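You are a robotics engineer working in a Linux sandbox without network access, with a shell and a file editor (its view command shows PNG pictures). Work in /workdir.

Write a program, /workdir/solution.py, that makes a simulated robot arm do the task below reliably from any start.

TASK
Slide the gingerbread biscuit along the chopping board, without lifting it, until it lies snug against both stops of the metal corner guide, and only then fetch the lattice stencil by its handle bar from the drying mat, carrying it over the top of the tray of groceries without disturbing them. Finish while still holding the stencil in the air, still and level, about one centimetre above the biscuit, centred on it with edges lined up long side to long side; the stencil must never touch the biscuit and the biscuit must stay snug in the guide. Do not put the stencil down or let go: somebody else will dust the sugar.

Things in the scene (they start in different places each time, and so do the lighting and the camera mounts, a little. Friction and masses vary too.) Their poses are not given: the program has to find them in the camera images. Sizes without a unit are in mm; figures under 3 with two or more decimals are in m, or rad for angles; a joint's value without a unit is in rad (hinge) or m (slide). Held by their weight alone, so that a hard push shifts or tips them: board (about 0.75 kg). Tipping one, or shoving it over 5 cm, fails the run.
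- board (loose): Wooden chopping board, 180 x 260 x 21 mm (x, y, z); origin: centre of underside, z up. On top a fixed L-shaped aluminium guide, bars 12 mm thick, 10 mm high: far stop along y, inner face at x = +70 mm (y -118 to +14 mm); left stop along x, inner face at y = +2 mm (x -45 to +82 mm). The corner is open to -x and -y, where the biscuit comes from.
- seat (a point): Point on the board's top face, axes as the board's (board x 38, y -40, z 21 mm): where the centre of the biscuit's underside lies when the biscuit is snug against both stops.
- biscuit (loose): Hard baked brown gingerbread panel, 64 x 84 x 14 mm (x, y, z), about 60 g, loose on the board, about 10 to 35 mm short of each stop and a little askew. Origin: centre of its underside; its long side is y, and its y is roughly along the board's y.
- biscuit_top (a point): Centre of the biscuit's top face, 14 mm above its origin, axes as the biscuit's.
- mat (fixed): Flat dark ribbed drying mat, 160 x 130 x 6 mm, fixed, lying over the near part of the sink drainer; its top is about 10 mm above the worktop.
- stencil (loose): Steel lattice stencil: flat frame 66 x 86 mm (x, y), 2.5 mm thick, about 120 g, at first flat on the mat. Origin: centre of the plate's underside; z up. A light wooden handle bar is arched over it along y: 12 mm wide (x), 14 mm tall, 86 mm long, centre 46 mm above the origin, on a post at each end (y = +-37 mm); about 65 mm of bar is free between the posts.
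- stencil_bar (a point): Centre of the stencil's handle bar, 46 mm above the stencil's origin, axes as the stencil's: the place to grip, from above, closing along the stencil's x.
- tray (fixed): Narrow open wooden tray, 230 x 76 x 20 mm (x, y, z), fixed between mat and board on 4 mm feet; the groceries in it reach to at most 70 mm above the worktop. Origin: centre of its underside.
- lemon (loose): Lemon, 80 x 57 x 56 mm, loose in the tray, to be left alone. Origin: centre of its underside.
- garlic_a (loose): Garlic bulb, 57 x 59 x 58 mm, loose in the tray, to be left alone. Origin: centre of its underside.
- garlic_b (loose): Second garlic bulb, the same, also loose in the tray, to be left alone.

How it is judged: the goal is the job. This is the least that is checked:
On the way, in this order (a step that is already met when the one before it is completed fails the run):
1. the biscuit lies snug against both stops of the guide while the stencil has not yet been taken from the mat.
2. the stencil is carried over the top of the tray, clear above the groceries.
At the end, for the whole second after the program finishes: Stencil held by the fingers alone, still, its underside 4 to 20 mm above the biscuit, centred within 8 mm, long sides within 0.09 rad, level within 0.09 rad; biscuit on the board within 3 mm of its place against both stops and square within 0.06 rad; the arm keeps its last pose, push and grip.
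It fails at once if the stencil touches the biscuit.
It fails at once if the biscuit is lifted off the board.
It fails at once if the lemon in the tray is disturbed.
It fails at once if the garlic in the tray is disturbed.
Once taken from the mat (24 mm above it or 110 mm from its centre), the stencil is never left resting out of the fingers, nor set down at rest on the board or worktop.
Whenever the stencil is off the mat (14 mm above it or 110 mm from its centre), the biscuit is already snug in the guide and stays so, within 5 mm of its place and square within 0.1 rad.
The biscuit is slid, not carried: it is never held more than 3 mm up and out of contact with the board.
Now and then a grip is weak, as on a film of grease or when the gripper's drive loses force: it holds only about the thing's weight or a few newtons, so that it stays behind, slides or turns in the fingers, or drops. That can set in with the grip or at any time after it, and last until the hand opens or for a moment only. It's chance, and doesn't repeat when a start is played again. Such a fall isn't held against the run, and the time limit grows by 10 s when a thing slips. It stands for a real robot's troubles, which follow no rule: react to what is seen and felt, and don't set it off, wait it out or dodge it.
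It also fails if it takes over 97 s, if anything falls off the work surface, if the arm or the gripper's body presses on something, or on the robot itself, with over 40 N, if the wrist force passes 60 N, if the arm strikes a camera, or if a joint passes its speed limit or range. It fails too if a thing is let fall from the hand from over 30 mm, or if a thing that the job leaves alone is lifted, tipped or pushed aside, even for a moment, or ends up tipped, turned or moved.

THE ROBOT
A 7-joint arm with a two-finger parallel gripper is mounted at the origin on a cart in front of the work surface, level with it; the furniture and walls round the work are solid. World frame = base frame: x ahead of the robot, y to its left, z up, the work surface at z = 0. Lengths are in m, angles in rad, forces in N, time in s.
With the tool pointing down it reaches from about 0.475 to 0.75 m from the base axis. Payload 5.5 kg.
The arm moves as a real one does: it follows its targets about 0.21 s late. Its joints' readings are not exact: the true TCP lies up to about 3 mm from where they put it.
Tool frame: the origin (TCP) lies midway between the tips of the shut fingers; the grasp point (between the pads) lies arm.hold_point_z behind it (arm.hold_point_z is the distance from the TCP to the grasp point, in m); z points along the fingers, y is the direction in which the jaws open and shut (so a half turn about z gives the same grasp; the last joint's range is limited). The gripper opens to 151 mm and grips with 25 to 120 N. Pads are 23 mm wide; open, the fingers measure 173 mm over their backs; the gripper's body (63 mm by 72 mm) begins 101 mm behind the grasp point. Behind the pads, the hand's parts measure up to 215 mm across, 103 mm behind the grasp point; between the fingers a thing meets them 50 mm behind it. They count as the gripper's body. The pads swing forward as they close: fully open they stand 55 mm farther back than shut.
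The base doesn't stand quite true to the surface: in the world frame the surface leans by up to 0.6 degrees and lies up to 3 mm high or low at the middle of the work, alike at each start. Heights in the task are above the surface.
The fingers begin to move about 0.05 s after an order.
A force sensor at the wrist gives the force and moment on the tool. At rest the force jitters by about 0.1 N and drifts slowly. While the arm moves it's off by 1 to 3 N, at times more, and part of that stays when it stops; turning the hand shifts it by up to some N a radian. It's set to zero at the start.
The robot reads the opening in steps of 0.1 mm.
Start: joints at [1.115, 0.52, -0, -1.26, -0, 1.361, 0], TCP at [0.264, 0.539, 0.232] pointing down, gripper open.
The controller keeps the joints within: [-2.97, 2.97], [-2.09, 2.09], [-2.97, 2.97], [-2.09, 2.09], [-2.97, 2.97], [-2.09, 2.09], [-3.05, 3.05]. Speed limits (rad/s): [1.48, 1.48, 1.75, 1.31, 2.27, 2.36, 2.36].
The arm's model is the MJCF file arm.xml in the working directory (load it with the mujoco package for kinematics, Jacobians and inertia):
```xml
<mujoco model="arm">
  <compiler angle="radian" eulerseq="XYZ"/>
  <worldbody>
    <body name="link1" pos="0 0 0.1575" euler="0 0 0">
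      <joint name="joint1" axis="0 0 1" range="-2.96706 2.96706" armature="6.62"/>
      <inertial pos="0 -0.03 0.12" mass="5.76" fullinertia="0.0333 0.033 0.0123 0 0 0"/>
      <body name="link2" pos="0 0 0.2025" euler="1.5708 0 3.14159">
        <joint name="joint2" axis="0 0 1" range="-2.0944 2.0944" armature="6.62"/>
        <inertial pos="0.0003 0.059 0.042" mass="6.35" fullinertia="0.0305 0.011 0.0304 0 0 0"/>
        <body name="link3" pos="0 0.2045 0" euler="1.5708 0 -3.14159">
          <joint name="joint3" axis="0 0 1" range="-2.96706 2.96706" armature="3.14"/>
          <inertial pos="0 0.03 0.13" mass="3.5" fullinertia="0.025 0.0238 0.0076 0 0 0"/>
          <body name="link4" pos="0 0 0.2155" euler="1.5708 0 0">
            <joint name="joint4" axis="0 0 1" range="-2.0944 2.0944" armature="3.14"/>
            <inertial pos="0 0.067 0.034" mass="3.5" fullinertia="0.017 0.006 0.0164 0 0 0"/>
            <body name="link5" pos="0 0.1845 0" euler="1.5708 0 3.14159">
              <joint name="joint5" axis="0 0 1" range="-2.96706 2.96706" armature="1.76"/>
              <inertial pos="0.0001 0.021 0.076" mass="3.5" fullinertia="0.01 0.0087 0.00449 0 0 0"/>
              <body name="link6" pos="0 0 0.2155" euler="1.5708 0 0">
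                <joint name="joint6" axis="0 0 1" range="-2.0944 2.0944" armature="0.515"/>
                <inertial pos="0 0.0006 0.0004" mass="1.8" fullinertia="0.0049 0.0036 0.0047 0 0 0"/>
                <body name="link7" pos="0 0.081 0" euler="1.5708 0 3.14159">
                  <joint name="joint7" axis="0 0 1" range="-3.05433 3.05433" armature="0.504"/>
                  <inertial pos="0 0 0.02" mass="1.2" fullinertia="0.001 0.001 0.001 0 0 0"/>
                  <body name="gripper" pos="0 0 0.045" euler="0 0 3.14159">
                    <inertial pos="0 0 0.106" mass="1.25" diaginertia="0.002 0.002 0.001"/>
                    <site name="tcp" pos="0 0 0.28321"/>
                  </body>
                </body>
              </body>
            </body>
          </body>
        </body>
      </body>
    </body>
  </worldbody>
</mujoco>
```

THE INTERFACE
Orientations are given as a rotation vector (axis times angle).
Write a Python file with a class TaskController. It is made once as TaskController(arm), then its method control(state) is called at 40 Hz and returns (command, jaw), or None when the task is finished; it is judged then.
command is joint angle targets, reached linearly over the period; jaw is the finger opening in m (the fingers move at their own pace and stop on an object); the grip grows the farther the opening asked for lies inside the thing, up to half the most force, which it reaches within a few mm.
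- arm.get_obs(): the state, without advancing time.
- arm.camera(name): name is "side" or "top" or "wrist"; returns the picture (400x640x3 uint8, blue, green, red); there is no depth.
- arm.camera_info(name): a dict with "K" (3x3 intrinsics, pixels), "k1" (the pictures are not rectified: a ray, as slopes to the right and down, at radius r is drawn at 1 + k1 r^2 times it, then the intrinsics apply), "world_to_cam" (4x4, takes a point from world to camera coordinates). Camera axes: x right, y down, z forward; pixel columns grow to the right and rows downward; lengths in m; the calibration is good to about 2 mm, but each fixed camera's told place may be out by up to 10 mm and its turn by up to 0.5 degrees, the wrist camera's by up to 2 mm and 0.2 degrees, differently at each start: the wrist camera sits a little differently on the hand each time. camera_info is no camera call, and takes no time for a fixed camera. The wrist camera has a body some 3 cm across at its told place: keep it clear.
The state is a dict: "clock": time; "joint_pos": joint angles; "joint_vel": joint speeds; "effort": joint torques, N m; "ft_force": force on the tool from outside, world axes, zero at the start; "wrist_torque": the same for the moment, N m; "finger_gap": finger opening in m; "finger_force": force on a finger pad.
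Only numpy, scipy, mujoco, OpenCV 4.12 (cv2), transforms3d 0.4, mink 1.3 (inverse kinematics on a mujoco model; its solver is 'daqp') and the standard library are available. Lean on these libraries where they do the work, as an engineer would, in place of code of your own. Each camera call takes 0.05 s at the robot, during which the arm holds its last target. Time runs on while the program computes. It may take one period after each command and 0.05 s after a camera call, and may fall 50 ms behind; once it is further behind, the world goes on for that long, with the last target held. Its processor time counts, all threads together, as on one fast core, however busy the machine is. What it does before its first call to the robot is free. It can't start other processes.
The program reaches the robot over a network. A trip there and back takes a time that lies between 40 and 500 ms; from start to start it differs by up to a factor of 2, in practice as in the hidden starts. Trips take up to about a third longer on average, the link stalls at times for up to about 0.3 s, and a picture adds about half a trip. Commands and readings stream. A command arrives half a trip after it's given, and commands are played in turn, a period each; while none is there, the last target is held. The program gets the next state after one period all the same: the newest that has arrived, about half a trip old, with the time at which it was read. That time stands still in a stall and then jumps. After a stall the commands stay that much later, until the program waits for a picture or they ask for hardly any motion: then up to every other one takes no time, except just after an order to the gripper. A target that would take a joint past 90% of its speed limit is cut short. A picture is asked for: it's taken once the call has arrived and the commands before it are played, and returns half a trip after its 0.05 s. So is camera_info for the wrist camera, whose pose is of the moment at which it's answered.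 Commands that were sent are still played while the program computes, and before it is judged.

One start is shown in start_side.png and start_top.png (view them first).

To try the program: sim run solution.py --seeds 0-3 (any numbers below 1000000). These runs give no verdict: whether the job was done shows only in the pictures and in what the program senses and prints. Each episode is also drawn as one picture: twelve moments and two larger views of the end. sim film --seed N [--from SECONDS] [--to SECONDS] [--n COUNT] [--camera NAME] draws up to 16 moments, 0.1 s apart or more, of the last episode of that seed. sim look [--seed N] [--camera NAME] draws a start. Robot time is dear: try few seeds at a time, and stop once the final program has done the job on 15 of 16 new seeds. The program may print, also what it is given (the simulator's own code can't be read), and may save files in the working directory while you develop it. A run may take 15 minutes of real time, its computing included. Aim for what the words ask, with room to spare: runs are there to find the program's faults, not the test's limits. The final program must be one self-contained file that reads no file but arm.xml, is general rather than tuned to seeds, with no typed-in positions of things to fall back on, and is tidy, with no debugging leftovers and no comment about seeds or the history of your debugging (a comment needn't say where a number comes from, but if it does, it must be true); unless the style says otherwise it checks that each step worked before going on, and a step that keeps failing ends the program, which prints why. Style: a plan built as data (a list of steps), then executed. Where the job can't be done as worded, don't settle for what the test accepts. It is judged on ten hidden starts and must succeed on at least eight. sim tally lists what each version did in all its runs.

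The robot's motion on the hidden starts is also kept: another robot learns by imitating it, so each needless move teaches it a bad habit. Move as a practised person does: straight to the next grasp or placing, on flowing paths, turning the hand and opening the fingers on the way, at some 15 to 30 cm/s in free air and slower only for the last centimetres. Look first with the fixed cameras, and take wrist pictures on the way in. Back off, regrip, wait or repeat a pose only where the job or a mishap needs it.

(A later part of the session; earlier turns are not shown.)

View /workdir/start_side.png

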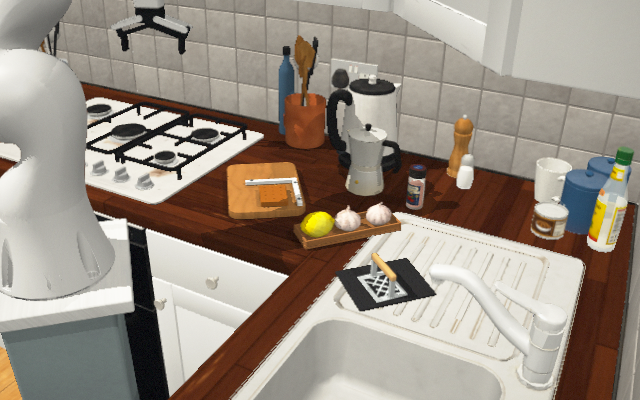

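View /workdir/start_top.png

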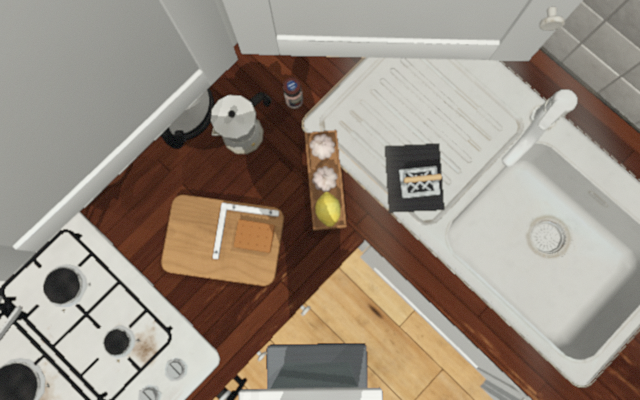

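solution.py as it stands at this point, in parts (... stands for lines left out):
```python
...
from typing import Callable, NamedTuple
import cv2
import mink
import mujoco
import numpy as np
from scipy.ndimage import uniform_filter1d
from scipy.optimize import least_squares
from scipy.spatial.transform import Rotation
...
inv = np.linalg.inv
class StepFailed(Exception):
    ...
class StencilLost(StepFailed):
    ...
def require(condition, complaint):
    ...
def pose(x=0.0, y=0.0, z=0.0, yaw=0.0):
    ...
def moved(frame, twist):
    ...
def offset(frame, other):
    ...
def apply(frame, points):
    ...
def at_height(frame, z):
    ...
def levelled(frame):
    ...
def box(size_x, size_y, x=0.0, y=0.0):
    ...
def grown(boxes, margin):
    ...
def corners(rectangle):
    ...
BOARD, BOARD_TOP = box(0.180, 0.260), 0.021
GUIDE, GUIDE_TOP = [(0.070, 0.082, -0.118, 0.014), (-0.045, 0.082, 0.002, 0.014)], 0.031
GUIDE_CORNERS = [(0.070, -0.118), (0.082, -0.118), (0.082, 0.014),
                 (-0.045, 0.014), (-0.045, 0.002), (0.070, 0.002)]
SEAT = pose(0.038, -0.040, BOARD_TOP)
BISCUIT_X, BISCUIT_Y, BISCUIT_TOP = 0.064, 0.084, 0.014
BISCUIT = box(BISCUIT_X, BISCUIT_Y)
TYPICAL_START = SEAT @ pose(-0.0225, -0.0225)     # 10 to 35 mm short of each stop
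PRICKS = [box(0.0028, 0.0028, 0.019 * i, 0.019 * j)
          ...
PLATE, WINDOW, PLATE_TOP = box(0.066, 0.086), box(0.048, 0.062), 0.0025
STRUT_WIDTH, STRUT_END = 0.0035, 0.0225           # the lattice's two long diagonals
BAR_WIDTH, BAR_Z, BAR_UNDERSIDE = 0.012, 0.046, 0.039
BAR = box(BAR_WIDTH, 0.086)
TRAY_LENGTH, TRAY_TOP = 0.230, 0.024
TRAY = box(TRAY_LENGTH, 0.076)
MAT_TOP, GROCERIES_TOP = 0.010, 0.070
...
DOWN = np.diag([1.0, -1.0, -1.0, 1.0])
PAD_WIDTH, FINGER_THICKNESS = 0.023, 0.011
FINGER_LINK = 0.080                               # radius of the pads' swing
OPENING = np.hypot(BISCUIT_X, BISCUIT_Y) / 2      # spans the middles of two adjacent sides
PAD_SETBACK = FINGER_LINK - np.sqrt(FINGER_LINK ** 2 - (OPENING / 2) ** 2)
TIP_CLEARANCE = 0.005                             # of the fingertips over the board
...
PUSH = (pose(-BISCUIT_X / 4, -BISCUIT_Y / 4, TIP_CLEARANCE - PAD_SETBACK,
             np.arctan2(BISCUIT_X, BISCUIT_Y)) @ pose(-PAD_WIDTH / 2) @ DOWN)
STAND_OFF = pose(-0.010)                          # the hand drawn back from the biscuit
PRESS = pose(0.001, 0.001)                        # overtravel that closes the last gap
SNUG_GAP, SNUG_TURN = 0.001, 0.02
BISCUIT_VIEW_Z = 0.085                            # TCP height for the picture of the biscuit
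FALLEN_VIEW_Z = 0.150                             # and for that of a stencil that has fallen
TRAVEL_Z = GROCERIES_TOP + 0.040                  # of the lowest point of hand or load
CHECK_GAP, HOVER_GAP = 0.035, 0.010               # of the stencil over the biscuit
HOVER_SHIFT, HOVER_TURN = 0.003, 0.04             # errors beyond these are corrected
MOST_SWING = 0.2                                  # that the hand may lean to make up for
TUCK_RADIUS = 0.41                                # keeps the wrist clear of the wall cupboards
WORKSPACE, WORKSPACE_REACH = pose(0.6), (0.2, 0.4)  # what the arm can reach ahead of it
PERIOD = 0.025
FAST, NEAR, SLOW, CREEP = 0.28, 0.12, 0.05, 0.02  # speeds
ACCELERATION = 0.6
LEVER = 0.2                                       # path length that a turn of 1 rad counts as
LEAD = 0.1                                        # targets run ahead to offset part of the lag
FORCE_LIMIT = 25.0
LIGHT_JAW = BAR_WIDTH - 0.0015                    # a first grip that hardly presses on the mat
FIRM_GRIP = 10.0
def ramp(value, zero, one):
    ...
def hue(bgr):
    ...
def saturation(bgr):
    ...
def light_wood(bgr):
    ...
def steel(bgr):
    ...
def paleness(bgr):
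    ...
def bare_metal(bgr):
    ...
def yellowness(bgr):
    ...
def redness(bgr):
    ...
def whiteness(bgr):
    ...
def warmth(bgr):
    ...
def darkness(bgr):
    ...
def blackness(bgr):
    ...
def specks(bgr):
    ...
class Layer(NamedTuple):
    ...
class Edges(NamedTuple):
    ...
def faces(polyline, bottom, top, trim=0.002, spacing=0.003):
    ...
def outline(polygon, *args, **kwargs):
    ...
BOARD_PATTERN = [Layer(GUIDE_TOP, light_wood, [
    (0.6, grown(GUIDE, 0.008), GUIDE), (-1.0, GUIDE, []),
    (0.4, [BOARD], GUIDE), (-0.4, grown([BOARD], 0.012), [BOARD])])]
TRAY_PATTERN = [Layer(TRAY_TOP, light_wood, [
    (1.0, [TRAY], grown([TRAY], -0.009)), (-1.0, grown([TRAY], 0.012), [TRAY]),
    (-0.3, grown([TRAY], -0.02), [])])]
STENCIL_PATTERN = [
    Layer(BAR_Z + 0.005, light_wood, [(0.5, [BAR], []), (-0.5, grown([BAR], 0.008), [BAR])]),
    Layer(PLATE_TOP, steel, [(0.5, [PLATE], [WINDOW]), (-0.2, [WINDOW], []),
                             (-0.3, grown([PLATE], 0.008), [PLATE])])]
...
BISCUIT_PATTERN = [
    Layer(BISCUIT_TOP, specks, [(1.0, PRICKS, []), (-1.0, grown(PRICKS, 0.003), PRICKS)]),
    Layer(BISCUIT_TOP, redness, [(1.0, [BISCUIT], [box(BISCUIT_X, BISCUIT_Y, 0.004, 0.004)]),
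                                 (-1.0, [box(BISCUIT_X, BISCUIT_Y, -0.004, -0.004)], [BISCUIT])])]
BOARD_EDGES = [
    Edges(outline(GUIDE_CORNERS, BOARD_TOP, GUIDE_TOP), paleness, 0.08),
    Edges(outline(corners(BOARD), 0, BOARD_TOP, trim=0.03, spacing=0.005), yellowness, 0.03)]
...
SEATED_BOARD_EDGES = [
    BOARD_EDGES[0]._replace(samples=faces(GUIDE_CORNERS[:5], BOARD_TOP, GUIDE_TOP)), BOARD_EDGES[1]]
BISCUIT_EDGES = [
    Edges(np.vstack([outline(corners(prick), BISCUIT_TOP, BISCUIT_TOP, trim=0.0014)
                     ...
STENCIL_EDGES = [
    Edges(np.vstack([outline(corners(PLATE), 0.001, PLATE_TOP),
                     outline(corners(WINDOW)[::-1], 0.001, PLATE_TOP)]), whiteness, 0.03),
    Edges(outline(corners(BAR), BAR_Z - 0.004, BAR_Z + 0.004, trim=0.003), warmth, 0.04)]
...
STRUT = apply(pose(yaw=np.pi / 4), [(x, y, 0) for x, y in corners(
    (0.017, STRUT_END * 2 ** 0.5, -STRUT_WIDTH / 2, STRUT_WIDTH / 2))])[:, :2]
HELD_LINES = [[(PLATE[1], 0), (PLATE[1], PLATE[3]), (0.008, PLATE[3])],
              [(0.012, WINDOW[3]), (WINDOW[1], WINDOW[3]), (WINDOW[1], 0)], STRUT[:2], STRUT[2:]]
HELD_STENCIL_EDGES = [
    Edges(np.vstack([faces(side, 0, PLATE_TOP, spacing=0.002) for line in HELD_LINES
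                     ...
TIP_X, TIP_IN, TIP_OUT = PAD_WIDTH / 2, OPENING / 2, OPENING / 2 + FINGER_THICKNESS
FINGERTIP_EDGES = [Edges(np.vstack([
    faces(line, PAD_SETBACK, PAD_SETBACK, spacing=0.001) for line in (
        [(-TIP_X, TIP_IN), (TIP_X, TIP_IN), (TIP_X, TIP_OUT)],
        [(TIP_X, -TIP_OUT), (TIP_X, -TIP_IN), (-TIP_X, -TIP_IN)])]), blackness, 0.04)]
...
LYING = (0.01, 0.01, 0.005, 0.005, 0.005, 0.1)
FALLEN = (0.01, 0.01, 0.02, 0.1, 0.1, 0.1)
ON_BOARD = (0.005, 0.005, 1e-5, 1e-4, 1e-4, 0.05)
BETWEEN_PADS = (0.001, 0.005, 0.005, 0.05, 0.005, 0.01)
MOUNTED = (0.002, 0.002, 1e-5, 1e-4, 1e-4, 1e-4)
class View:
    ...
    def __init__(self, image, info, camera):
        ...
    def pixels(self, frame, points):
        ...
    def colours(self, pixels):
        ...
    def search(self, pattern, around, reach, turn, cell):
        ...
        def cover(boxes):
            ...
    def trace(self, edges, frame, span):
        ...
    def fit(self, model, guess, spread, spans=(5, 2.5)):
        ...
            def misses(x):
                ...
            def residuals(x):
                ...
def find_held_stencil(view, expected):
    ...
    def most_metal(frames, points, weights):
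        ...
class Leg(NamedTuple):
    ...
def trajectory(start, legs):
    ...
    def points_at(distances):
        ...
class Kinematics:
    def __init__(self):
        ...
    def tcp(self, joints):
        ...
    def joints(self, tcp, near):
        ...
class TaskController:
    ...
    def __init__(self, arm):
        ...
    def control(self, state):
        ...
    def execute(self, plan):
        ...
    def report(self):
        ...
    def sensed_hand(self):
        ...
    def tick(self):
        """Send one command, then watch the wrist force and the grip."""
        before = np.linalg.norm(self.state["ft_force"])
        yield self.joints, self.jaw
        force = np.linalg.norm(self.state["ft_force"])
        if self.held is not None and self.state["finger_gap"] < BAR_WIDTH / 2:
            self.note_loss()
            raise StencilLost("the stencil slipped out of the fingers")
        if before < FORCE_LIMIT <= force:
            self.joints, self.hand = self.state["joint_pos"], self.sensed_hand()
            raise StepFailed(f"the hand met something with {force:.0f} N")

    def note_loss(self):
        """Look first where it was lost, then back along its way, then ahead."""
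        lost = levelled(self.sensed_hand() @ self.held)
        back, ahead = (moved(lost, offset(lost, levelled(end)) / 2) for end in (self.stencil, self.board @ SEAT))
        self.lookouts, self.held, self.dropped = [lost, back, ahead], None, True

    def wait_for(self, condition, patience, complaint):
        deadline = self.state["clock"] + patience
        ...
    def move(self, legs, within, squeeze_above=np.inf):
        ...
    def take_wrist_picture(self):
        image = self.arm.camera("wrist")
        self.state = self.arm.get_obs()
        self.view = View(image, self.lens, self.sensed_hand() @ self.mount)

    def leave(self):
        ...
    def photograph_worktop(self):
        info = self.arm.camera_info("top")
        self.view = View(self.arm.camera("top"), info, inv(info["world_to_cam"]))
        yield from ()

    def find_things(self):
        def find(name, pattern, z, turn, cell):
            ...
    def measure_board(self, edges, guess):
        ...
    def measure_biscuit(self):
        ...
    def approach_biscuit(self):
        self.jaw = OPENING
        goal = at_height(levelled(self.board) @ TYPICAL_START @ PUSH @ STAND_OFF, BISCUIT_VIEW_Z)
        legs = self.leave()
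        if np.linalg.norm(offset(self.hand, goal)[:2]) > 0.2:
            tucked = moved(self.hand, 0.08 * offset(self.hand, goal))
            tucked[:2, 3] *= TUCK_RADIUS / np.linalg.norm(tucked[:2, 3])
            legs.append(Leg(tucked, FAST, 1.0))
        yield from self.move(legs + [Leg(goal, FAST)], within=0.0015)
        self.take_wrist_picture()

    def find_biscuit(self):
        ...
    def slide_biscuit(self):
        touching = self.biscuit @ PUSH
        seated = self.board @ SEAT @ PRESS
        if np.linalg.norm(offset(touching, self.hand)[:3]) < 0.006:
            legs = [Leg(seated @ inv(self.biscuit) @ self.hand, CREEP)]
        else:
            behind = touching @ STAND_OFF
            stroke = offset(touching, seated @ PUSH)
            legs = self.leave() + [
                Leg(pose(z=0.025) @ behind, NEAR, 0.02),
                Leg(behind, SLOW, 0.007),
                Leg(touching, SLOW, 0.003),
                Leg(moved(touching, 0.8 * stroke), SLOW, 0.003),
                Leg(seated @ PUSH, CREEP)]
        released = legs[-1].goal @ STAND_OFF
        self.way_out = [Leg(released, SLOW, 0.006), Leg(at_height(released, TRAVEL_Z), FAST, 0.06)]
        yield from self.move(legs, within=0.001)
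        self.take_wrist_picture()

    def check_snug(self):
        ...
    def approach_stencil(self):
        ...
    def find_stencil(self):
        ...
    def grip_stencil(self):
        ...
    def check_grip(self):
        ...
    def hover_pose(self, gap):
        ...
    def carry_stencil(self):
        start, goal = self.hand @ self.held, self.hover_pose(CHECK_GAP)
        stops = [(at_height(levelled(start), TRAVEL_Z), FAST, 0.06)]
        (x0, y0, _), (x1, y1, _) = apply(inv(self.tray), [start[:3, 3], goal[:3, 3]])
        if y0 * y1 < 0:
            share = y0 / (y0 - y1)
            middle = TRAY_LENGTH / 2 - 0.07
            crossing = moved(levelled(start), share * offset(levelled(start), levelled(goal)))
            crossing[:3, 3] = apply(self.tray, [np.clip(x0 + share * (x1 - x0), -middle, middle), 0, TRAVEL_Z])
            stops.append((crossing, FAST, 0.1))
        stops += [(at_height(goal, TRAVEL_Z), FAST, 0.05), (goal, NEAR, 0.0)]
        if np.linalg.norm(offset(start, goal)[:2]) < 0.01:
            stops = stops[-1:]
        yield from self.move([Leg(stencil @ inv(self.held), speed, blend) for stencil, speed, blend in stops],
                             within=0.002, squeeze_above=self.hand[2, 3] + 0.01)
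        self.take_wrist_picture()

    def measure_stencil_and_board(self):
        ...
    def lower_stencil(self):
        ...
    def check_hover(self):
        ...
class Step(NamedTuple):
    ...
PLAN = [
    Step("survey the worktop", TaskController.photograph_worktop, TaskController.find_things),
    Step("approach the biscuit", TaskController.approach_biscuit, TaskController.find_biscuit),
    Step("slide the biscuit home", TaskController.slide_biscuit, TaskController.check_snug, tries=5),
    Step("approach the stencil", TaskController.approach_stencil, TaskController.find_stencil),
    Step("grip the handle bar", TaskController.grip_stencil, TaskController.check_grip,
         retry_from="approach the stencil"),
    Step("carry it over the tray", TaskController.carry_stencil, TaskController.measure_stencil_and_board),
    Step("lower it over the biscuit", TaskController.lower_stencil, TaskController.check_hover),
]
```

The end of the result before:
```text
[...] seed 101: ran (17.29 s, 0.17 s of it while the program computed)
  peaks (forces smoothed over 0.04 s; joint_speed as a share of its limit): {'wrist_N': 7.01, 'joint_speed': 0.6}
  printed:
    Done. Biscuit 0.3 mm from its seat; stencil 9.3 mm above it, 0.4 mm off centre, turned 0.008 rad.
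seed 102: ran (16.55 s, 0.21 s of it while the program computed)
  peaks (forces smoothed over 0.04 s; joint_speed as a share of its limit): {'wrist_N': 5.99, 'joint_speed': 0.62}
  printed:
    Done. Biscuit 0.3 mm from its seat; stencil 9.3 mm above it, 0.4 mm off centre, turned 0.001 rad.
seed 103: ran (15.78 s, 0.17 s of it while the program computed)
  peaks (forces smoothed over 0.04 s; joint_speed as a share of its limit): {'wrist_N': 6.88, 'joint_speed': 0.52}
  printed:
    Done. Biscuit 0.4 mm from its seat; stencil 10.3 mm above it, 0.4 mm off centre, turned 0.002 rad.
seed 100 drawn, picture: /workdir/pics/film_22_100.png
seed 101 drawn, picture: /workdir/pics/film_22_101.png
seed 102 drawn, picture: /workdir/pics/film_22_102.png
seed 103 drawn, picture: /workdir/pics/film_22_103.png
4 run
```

```bash
cd /workdir; python - <<'E'
s=open('solution.py').read()
def rep(a,b):
    global s
    assert s.count(a)==1,(s.count(a),a);s=s.replace(a,b)
rep('''        force = np.linalg.norm(self.state["ft_force"])
        if self.held is not None and self.state["finger_gap"] < BAR_WIDTH / 2:
            self.note_loss()
            raise StencilLost("the stencil slipped out of the fingers")
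''','''        self.watch_grip()
        force = np.linalg.norm(self.state["ft_force"])
''')
rep('''    def note_loss(self):
        """Look first where it was lost, then back along its way, then ahead."""
''','''    def watch_grip(self):
        """A lost stencil is sought where it was lost, then back along its way, then ahead."""
        if self.held is None or self.state["finger_gap"] > BAR_WIDTH / 2:
            return
''')
rep('''[lost, back, ahead], None, True
''','''[lost, back, ahead], None, True
        raise StencilLost("the stencil slipped out of the fingers")
''')
rep('''        self.state = self.arm.get_obs()
        self.view''','''        self.state = self.arm.get_obs()
        self.watch_grip()
        self.view''')
rep("        yield from ()\n","        yield from ()                           # an action without motion\n")
rep('''        if np.linalg.norm(offset(self.hand, goal)[:2]) > 0.2:
''','''        if np.linalg.norm(offset(self.hand, goal)[:2]) > 0.2:   # swing round close to the base
''')
rep('''self.hand)[:3]) < 0.006:
''','''self.hand)[:3]) < 0.006:   # already on it: close the gap left
''')
rep('''        if y0 * y1 < 0:
''','''        if y0 * y1 < 0:                         # cross the tray well inside its ends
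''')
rep('''offset(start, goal)[:2]) < 0.01:
''','''offset(start, goal)[:2]) < 0.01:      # already over the biscuit
''')
open('solution.py','w').write(s)
E
sim run solution.py --seeds 200-203 | grep -v drawn; sim run solution.py --seeds 204-207 | grep -v drawn
```

```text
seed 200: ran (16.16 s, 0.22 s of it while the program computed)
  peaks (forces smoothed over 0.04 s; joint_speed as a share of its limit): {'wrist_N': 6.9, 'joint_speed': 0.61}
  printed:
    Done. Biscuit 0.4 mm from its seat; stencil 10.7 mm above it, 0.2 mm off centre, turned 0.002 rad.
seed 201: ran (16.05 s, 0.21 s of it while the program computed)
  peaks (forces smoothed over 0.04 s; joint_speed as a share of its limit): {'wrist_N': 7.13, 'joint_speed': 0.6}
  printed:
    Done. Biscuit 0.4 mm from its seat; stencil 10.3 mm above it, 0.3 mm off centre, turned 0.003 rad.
seed 202: ran (16.71 s, 0.22 s of it while the program computed)
  peaks (forces smoothed over 0.04 s; joint_speed as a share of its limit): {'wrist_N': 6.55, 'joint_speed': 0.5}
  printed:
    Done. Biscuit 0.3 mm from its seat; stencil 10.0 mm above it, 0.3 mm off centre, turned 0.006 rad.
seed 203: ran (17.41 s, 0.21 s of it while the program computed)
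  peaks (forces smoothed over 0.04 s; joint_speed as a share of its limit): {'wrist_N': 6.45, 'joint_speed': 0.61}
  printed:
    Done. Biscuit 0.5 mm from its seat; stencil 10.6 mm above it, 0.0 mm off centre, turned 0.009 rad.
4 run
seed 204: ran (16.79 s, 0.23 s of it while the program computed)
  peaks (forces smoothed over 0.04 s; joint_speed as a share of its limit): {'wrist_N': 6.82, 'joint_speed': 0.59}
  printed:
    Done. Biscuit 0.4 mm from its seat; stencil 9.0 mm above it, 0.4 mm off centre, turned 0.008 rad.
seed 205: ran (20.67 s, 0.43 s of it while the program computed)
  peaks (forces smoothed over 0.04 s; joint_speed as a share of its limit): {'wrist_N': 7.13, 'joint_speed': 0.6}
  printed:
    'carry it over the tray': the stencil slipped out of the fingers; trying again.
    Done. Biscuit 0.5 mm from its seat; stencil 10.3 mm above it, 0.3 mm off centre, turned 0.007 rad.
seed 206: ran (17.61 s, 0.17 s of it while the program computed)
  peaks (forces smoothed over 0.04 s; joint_speed as a share of its limit): {'wrist_N': 4.76, 'joint_speed': 0.6}
  printed:
    Done. Biscuit 0.4 mm from its seat; stencil 9.8 mm above it, 0.5 mm off centre, turned 0.006 rad.
seed 207: ran (16.79 s, 0.27 s of it while the program computed)
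  peaks (forces smoothed over 0.04 s; joint_speed as a share of its limit): {'wrist_N': 6.77, 'joint_speed': 0.62}
  printed:
    Done. Biscuit 0.5 mm from its seat; stencil 11.6 mm above it, 0.6 mm off centre, turned 0.002 rad.
4 run
```

View /workdir/pics/film_23_205.png

```bash
cd /workdir; ls pics | grep _20; sim film --seed 205 --from 10.5 --to 18 --n 16 --camera side
```

```text
The path /workdir/pics/film_23_205.png does not exist. Please provide a valid path.
```

```text
film_26_200.png
film_26_201.png
film_26_202.png
film_26_203.png
film_30_204.png
film_30_205.png
film_30_206.png
film_30_207.png
film_3_20.png
film_5_20.png
look_20.png
picture: /workdir/pics/part_3_205.png
```

View /workdir/pics/film_30_205.png

View /workdir/pics/part_3_205.png

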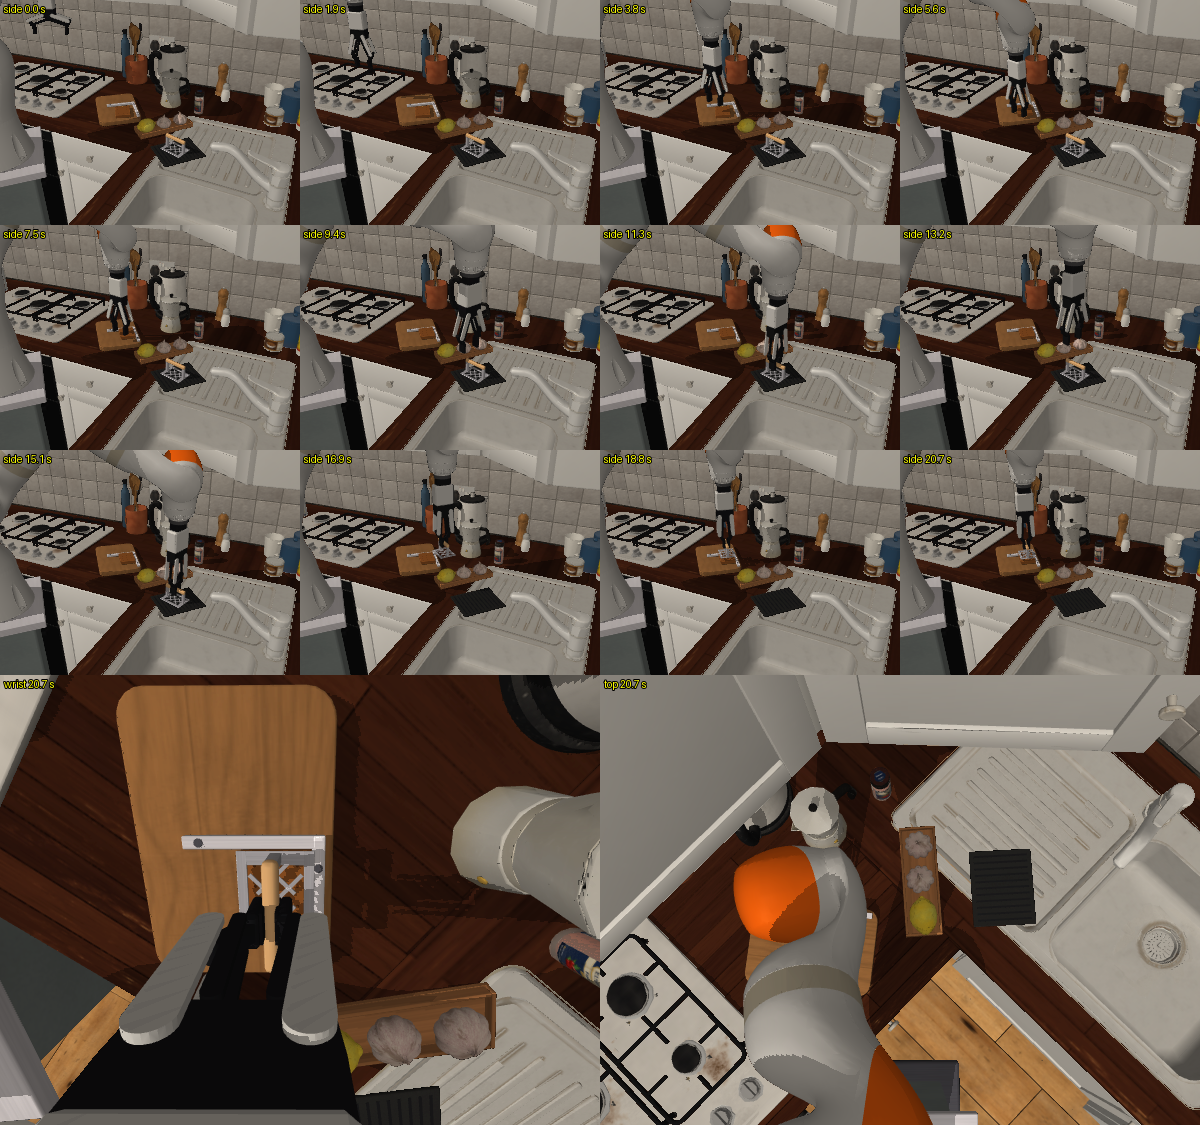

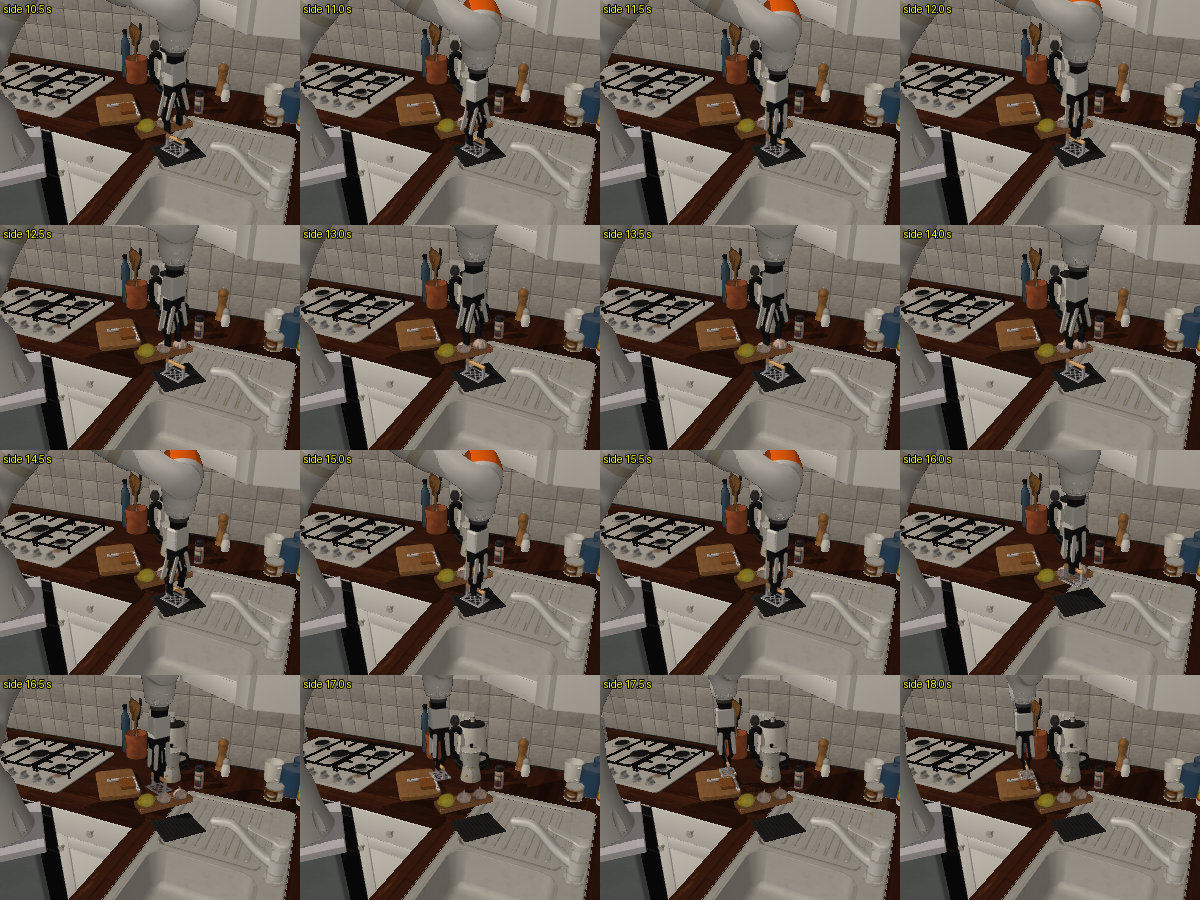

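```bash
cd /workdir; sim run solution.py --seeds 208-211 | grep -v drawn; sim run solution.py --seeds 212-215 | grep -v drawn; sim tally | tail -4; python - <<'E'
import cv2,glob,numpy as np
I=[cv2.imread(glob.glob(f'pics/film_*_{s}.png')[0]) for s in range(200,216)]
T=[np.hstack([i[800:960,170:350],cv2.resize(i[500:610,960:1110],(218,160))]) for i in I]
cv2.imwrite('m.png',np.vstack([np.hstack(T[k:k+4]) for k in range(0,16,4)]))
E
```

View /workdir/m.png

```text
seed 208: ran (16.82 s, 0.23 s of it while the program computed)
  peaks (forces smoothed over 0.04 s; joint_speed as a share of its limit): {'wrist_N': 8.4, 'joint_speed': 0.6}
  printed:
    Done. Biscuit 0.3 mm from its seat; stencil 10.4 mm above it, 0.3 mm off centre, turned 0.005 rad.
seed 209: ran (17.59 s, 0.17 s of it while the program computed)
  peaks (forces smoothed over 0.04 s; joint_speed as a share of its limit): {'wrist_N': 5.75, 'joint_speed': 0.62}
  printed:
    Done. Biscuit 0.3 mm from its seat; stencil 10.1 mm above it, 0.1 mm off centre, turned 0.005 rad.
seed 210: ran (15.87 s, 0.17 s of it while the program computed)
  peaks (forces smoothed over 0.04 s; joint_speed as a share of its limit): {'wrist_N': 7.02, 'joint_speed': 0.56}
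  printed:
    Done. Biscuit 0.3 mm from its seat; stencil 10.2 mm above it, 0.2 mm off centre, turned 0.002 rad.
seed 211: ran (17.15 s, 0.22 s of it while the program computed)
  peaks (forces smoothed over 0.04 s; joint_speed as a share of its limit): {'wrist_N': 7.51, 'joint_speed': 0.58}
  printed:
    Done. Biscuit 0.3 mm from its seat; stencil 10.2 mm above it, 0.3 mm off centre, turned 0.009 rad.
4 run
seed 212: ran (16.97 s, 0.22 s of it while the program computed)
  peaks (forces smoothed over 0.04 s; joint_speed as a share of its limit): {'wrist_N': 6.13, 'joint_speed': 0.59}
  printed:
    Done. Biscuit 0.4 mm from its seat; stencil 9.6 mm above it, 0.2 mm off centre, turned 0.004 rad.
seed 213: ran (17.78 s, 0.22 s of it while the program computed)
  peaks (forces smoothed over 0.04 s; joint_speed as a share of its limit): {'wrist_N': 6.74, 'joint_speed': 0.57}
  printed:
    Done. Biscuit 0.4 mm from its seat; stencil 9.7 mm above it, 0.3 mm off centre, turned 0.005 rad.
seed 214: ran (17.17 s, 0.17 s of it while the program computed)
  peaks (forces smoothed over 0.04 s; joint_speed as a share of its limit): {'wrist_N': 6.14, 'joint_speed': 0.58}
  printed:
    Done. Biscuit 0.4 mm from its seat; stencil 9.9 mm above it, 0.1 mm off centre, turned 0.002 rad.
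seed 215: ran (16.64 s, 0.23 s of it while the program computed)
  peaks (forces smoothed over 0.04 s; joint_speed as a share of its limit): {'wrist_N': 6.51, 'joint_speed': 0.59}
  printed:
    Done. Biscuit 0.3 mm from its seat; stencil 8.3 mm above it, 0.7 mm off centre, turned 0.010 rad.
4 run
version 9, dev/run.py: 1 runs, on seeds 11; peak wrist force 6 N, highest fall 22 mm, largest shift of a thing to be left alone 0 mm
version 10, dev/run.py: 1 runs, on seeds 12; peak wrist force 9 N, highest fall 30 mm, largest shift of a thing to be left alone 10 mm
version 11, solution.py: 4 runs, on seeds 100-103; peak wrist force 8 N, highest fall 0 mm, largest shift of a thing to be left alone 0 mm
version 12, solution.py as it stands: 16 runs, on seeds 200-215; peak wrist force 8 N, highest fall 0 mm, largest shift of a thing to be left alone 0 mm
```

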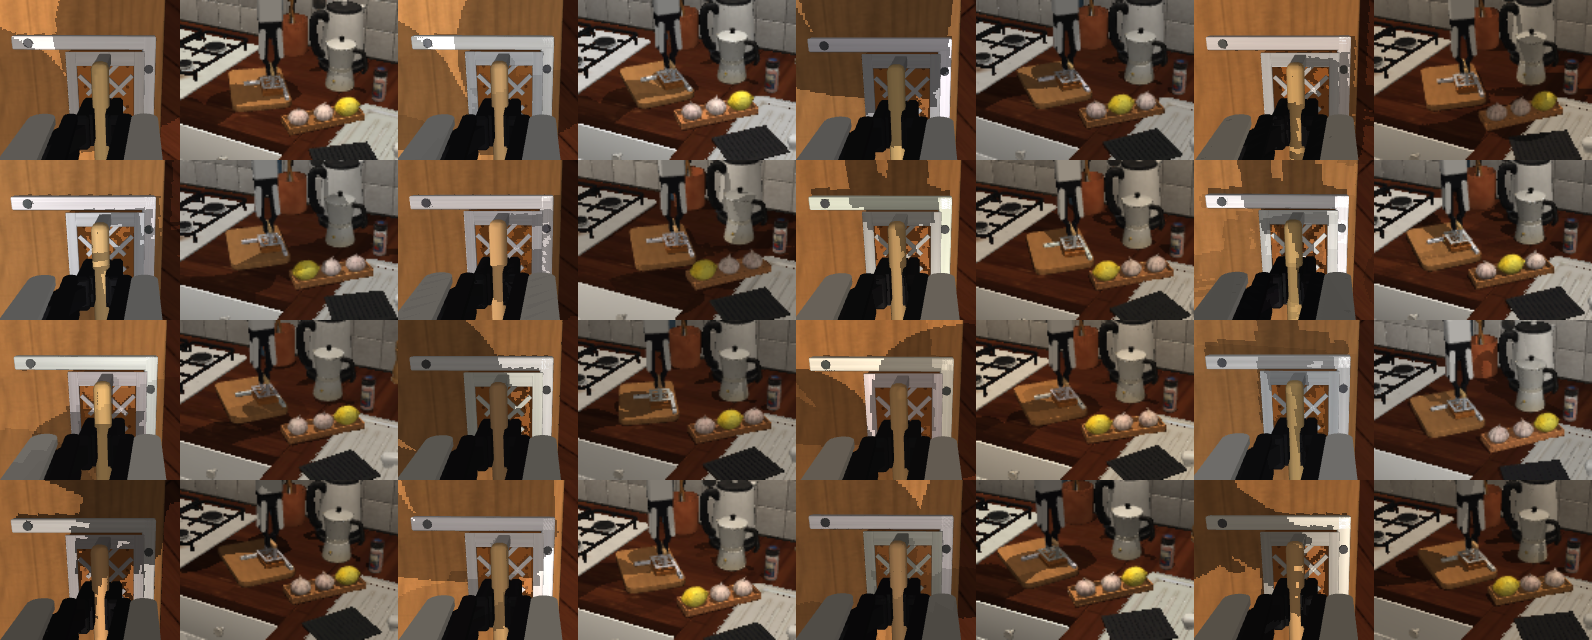

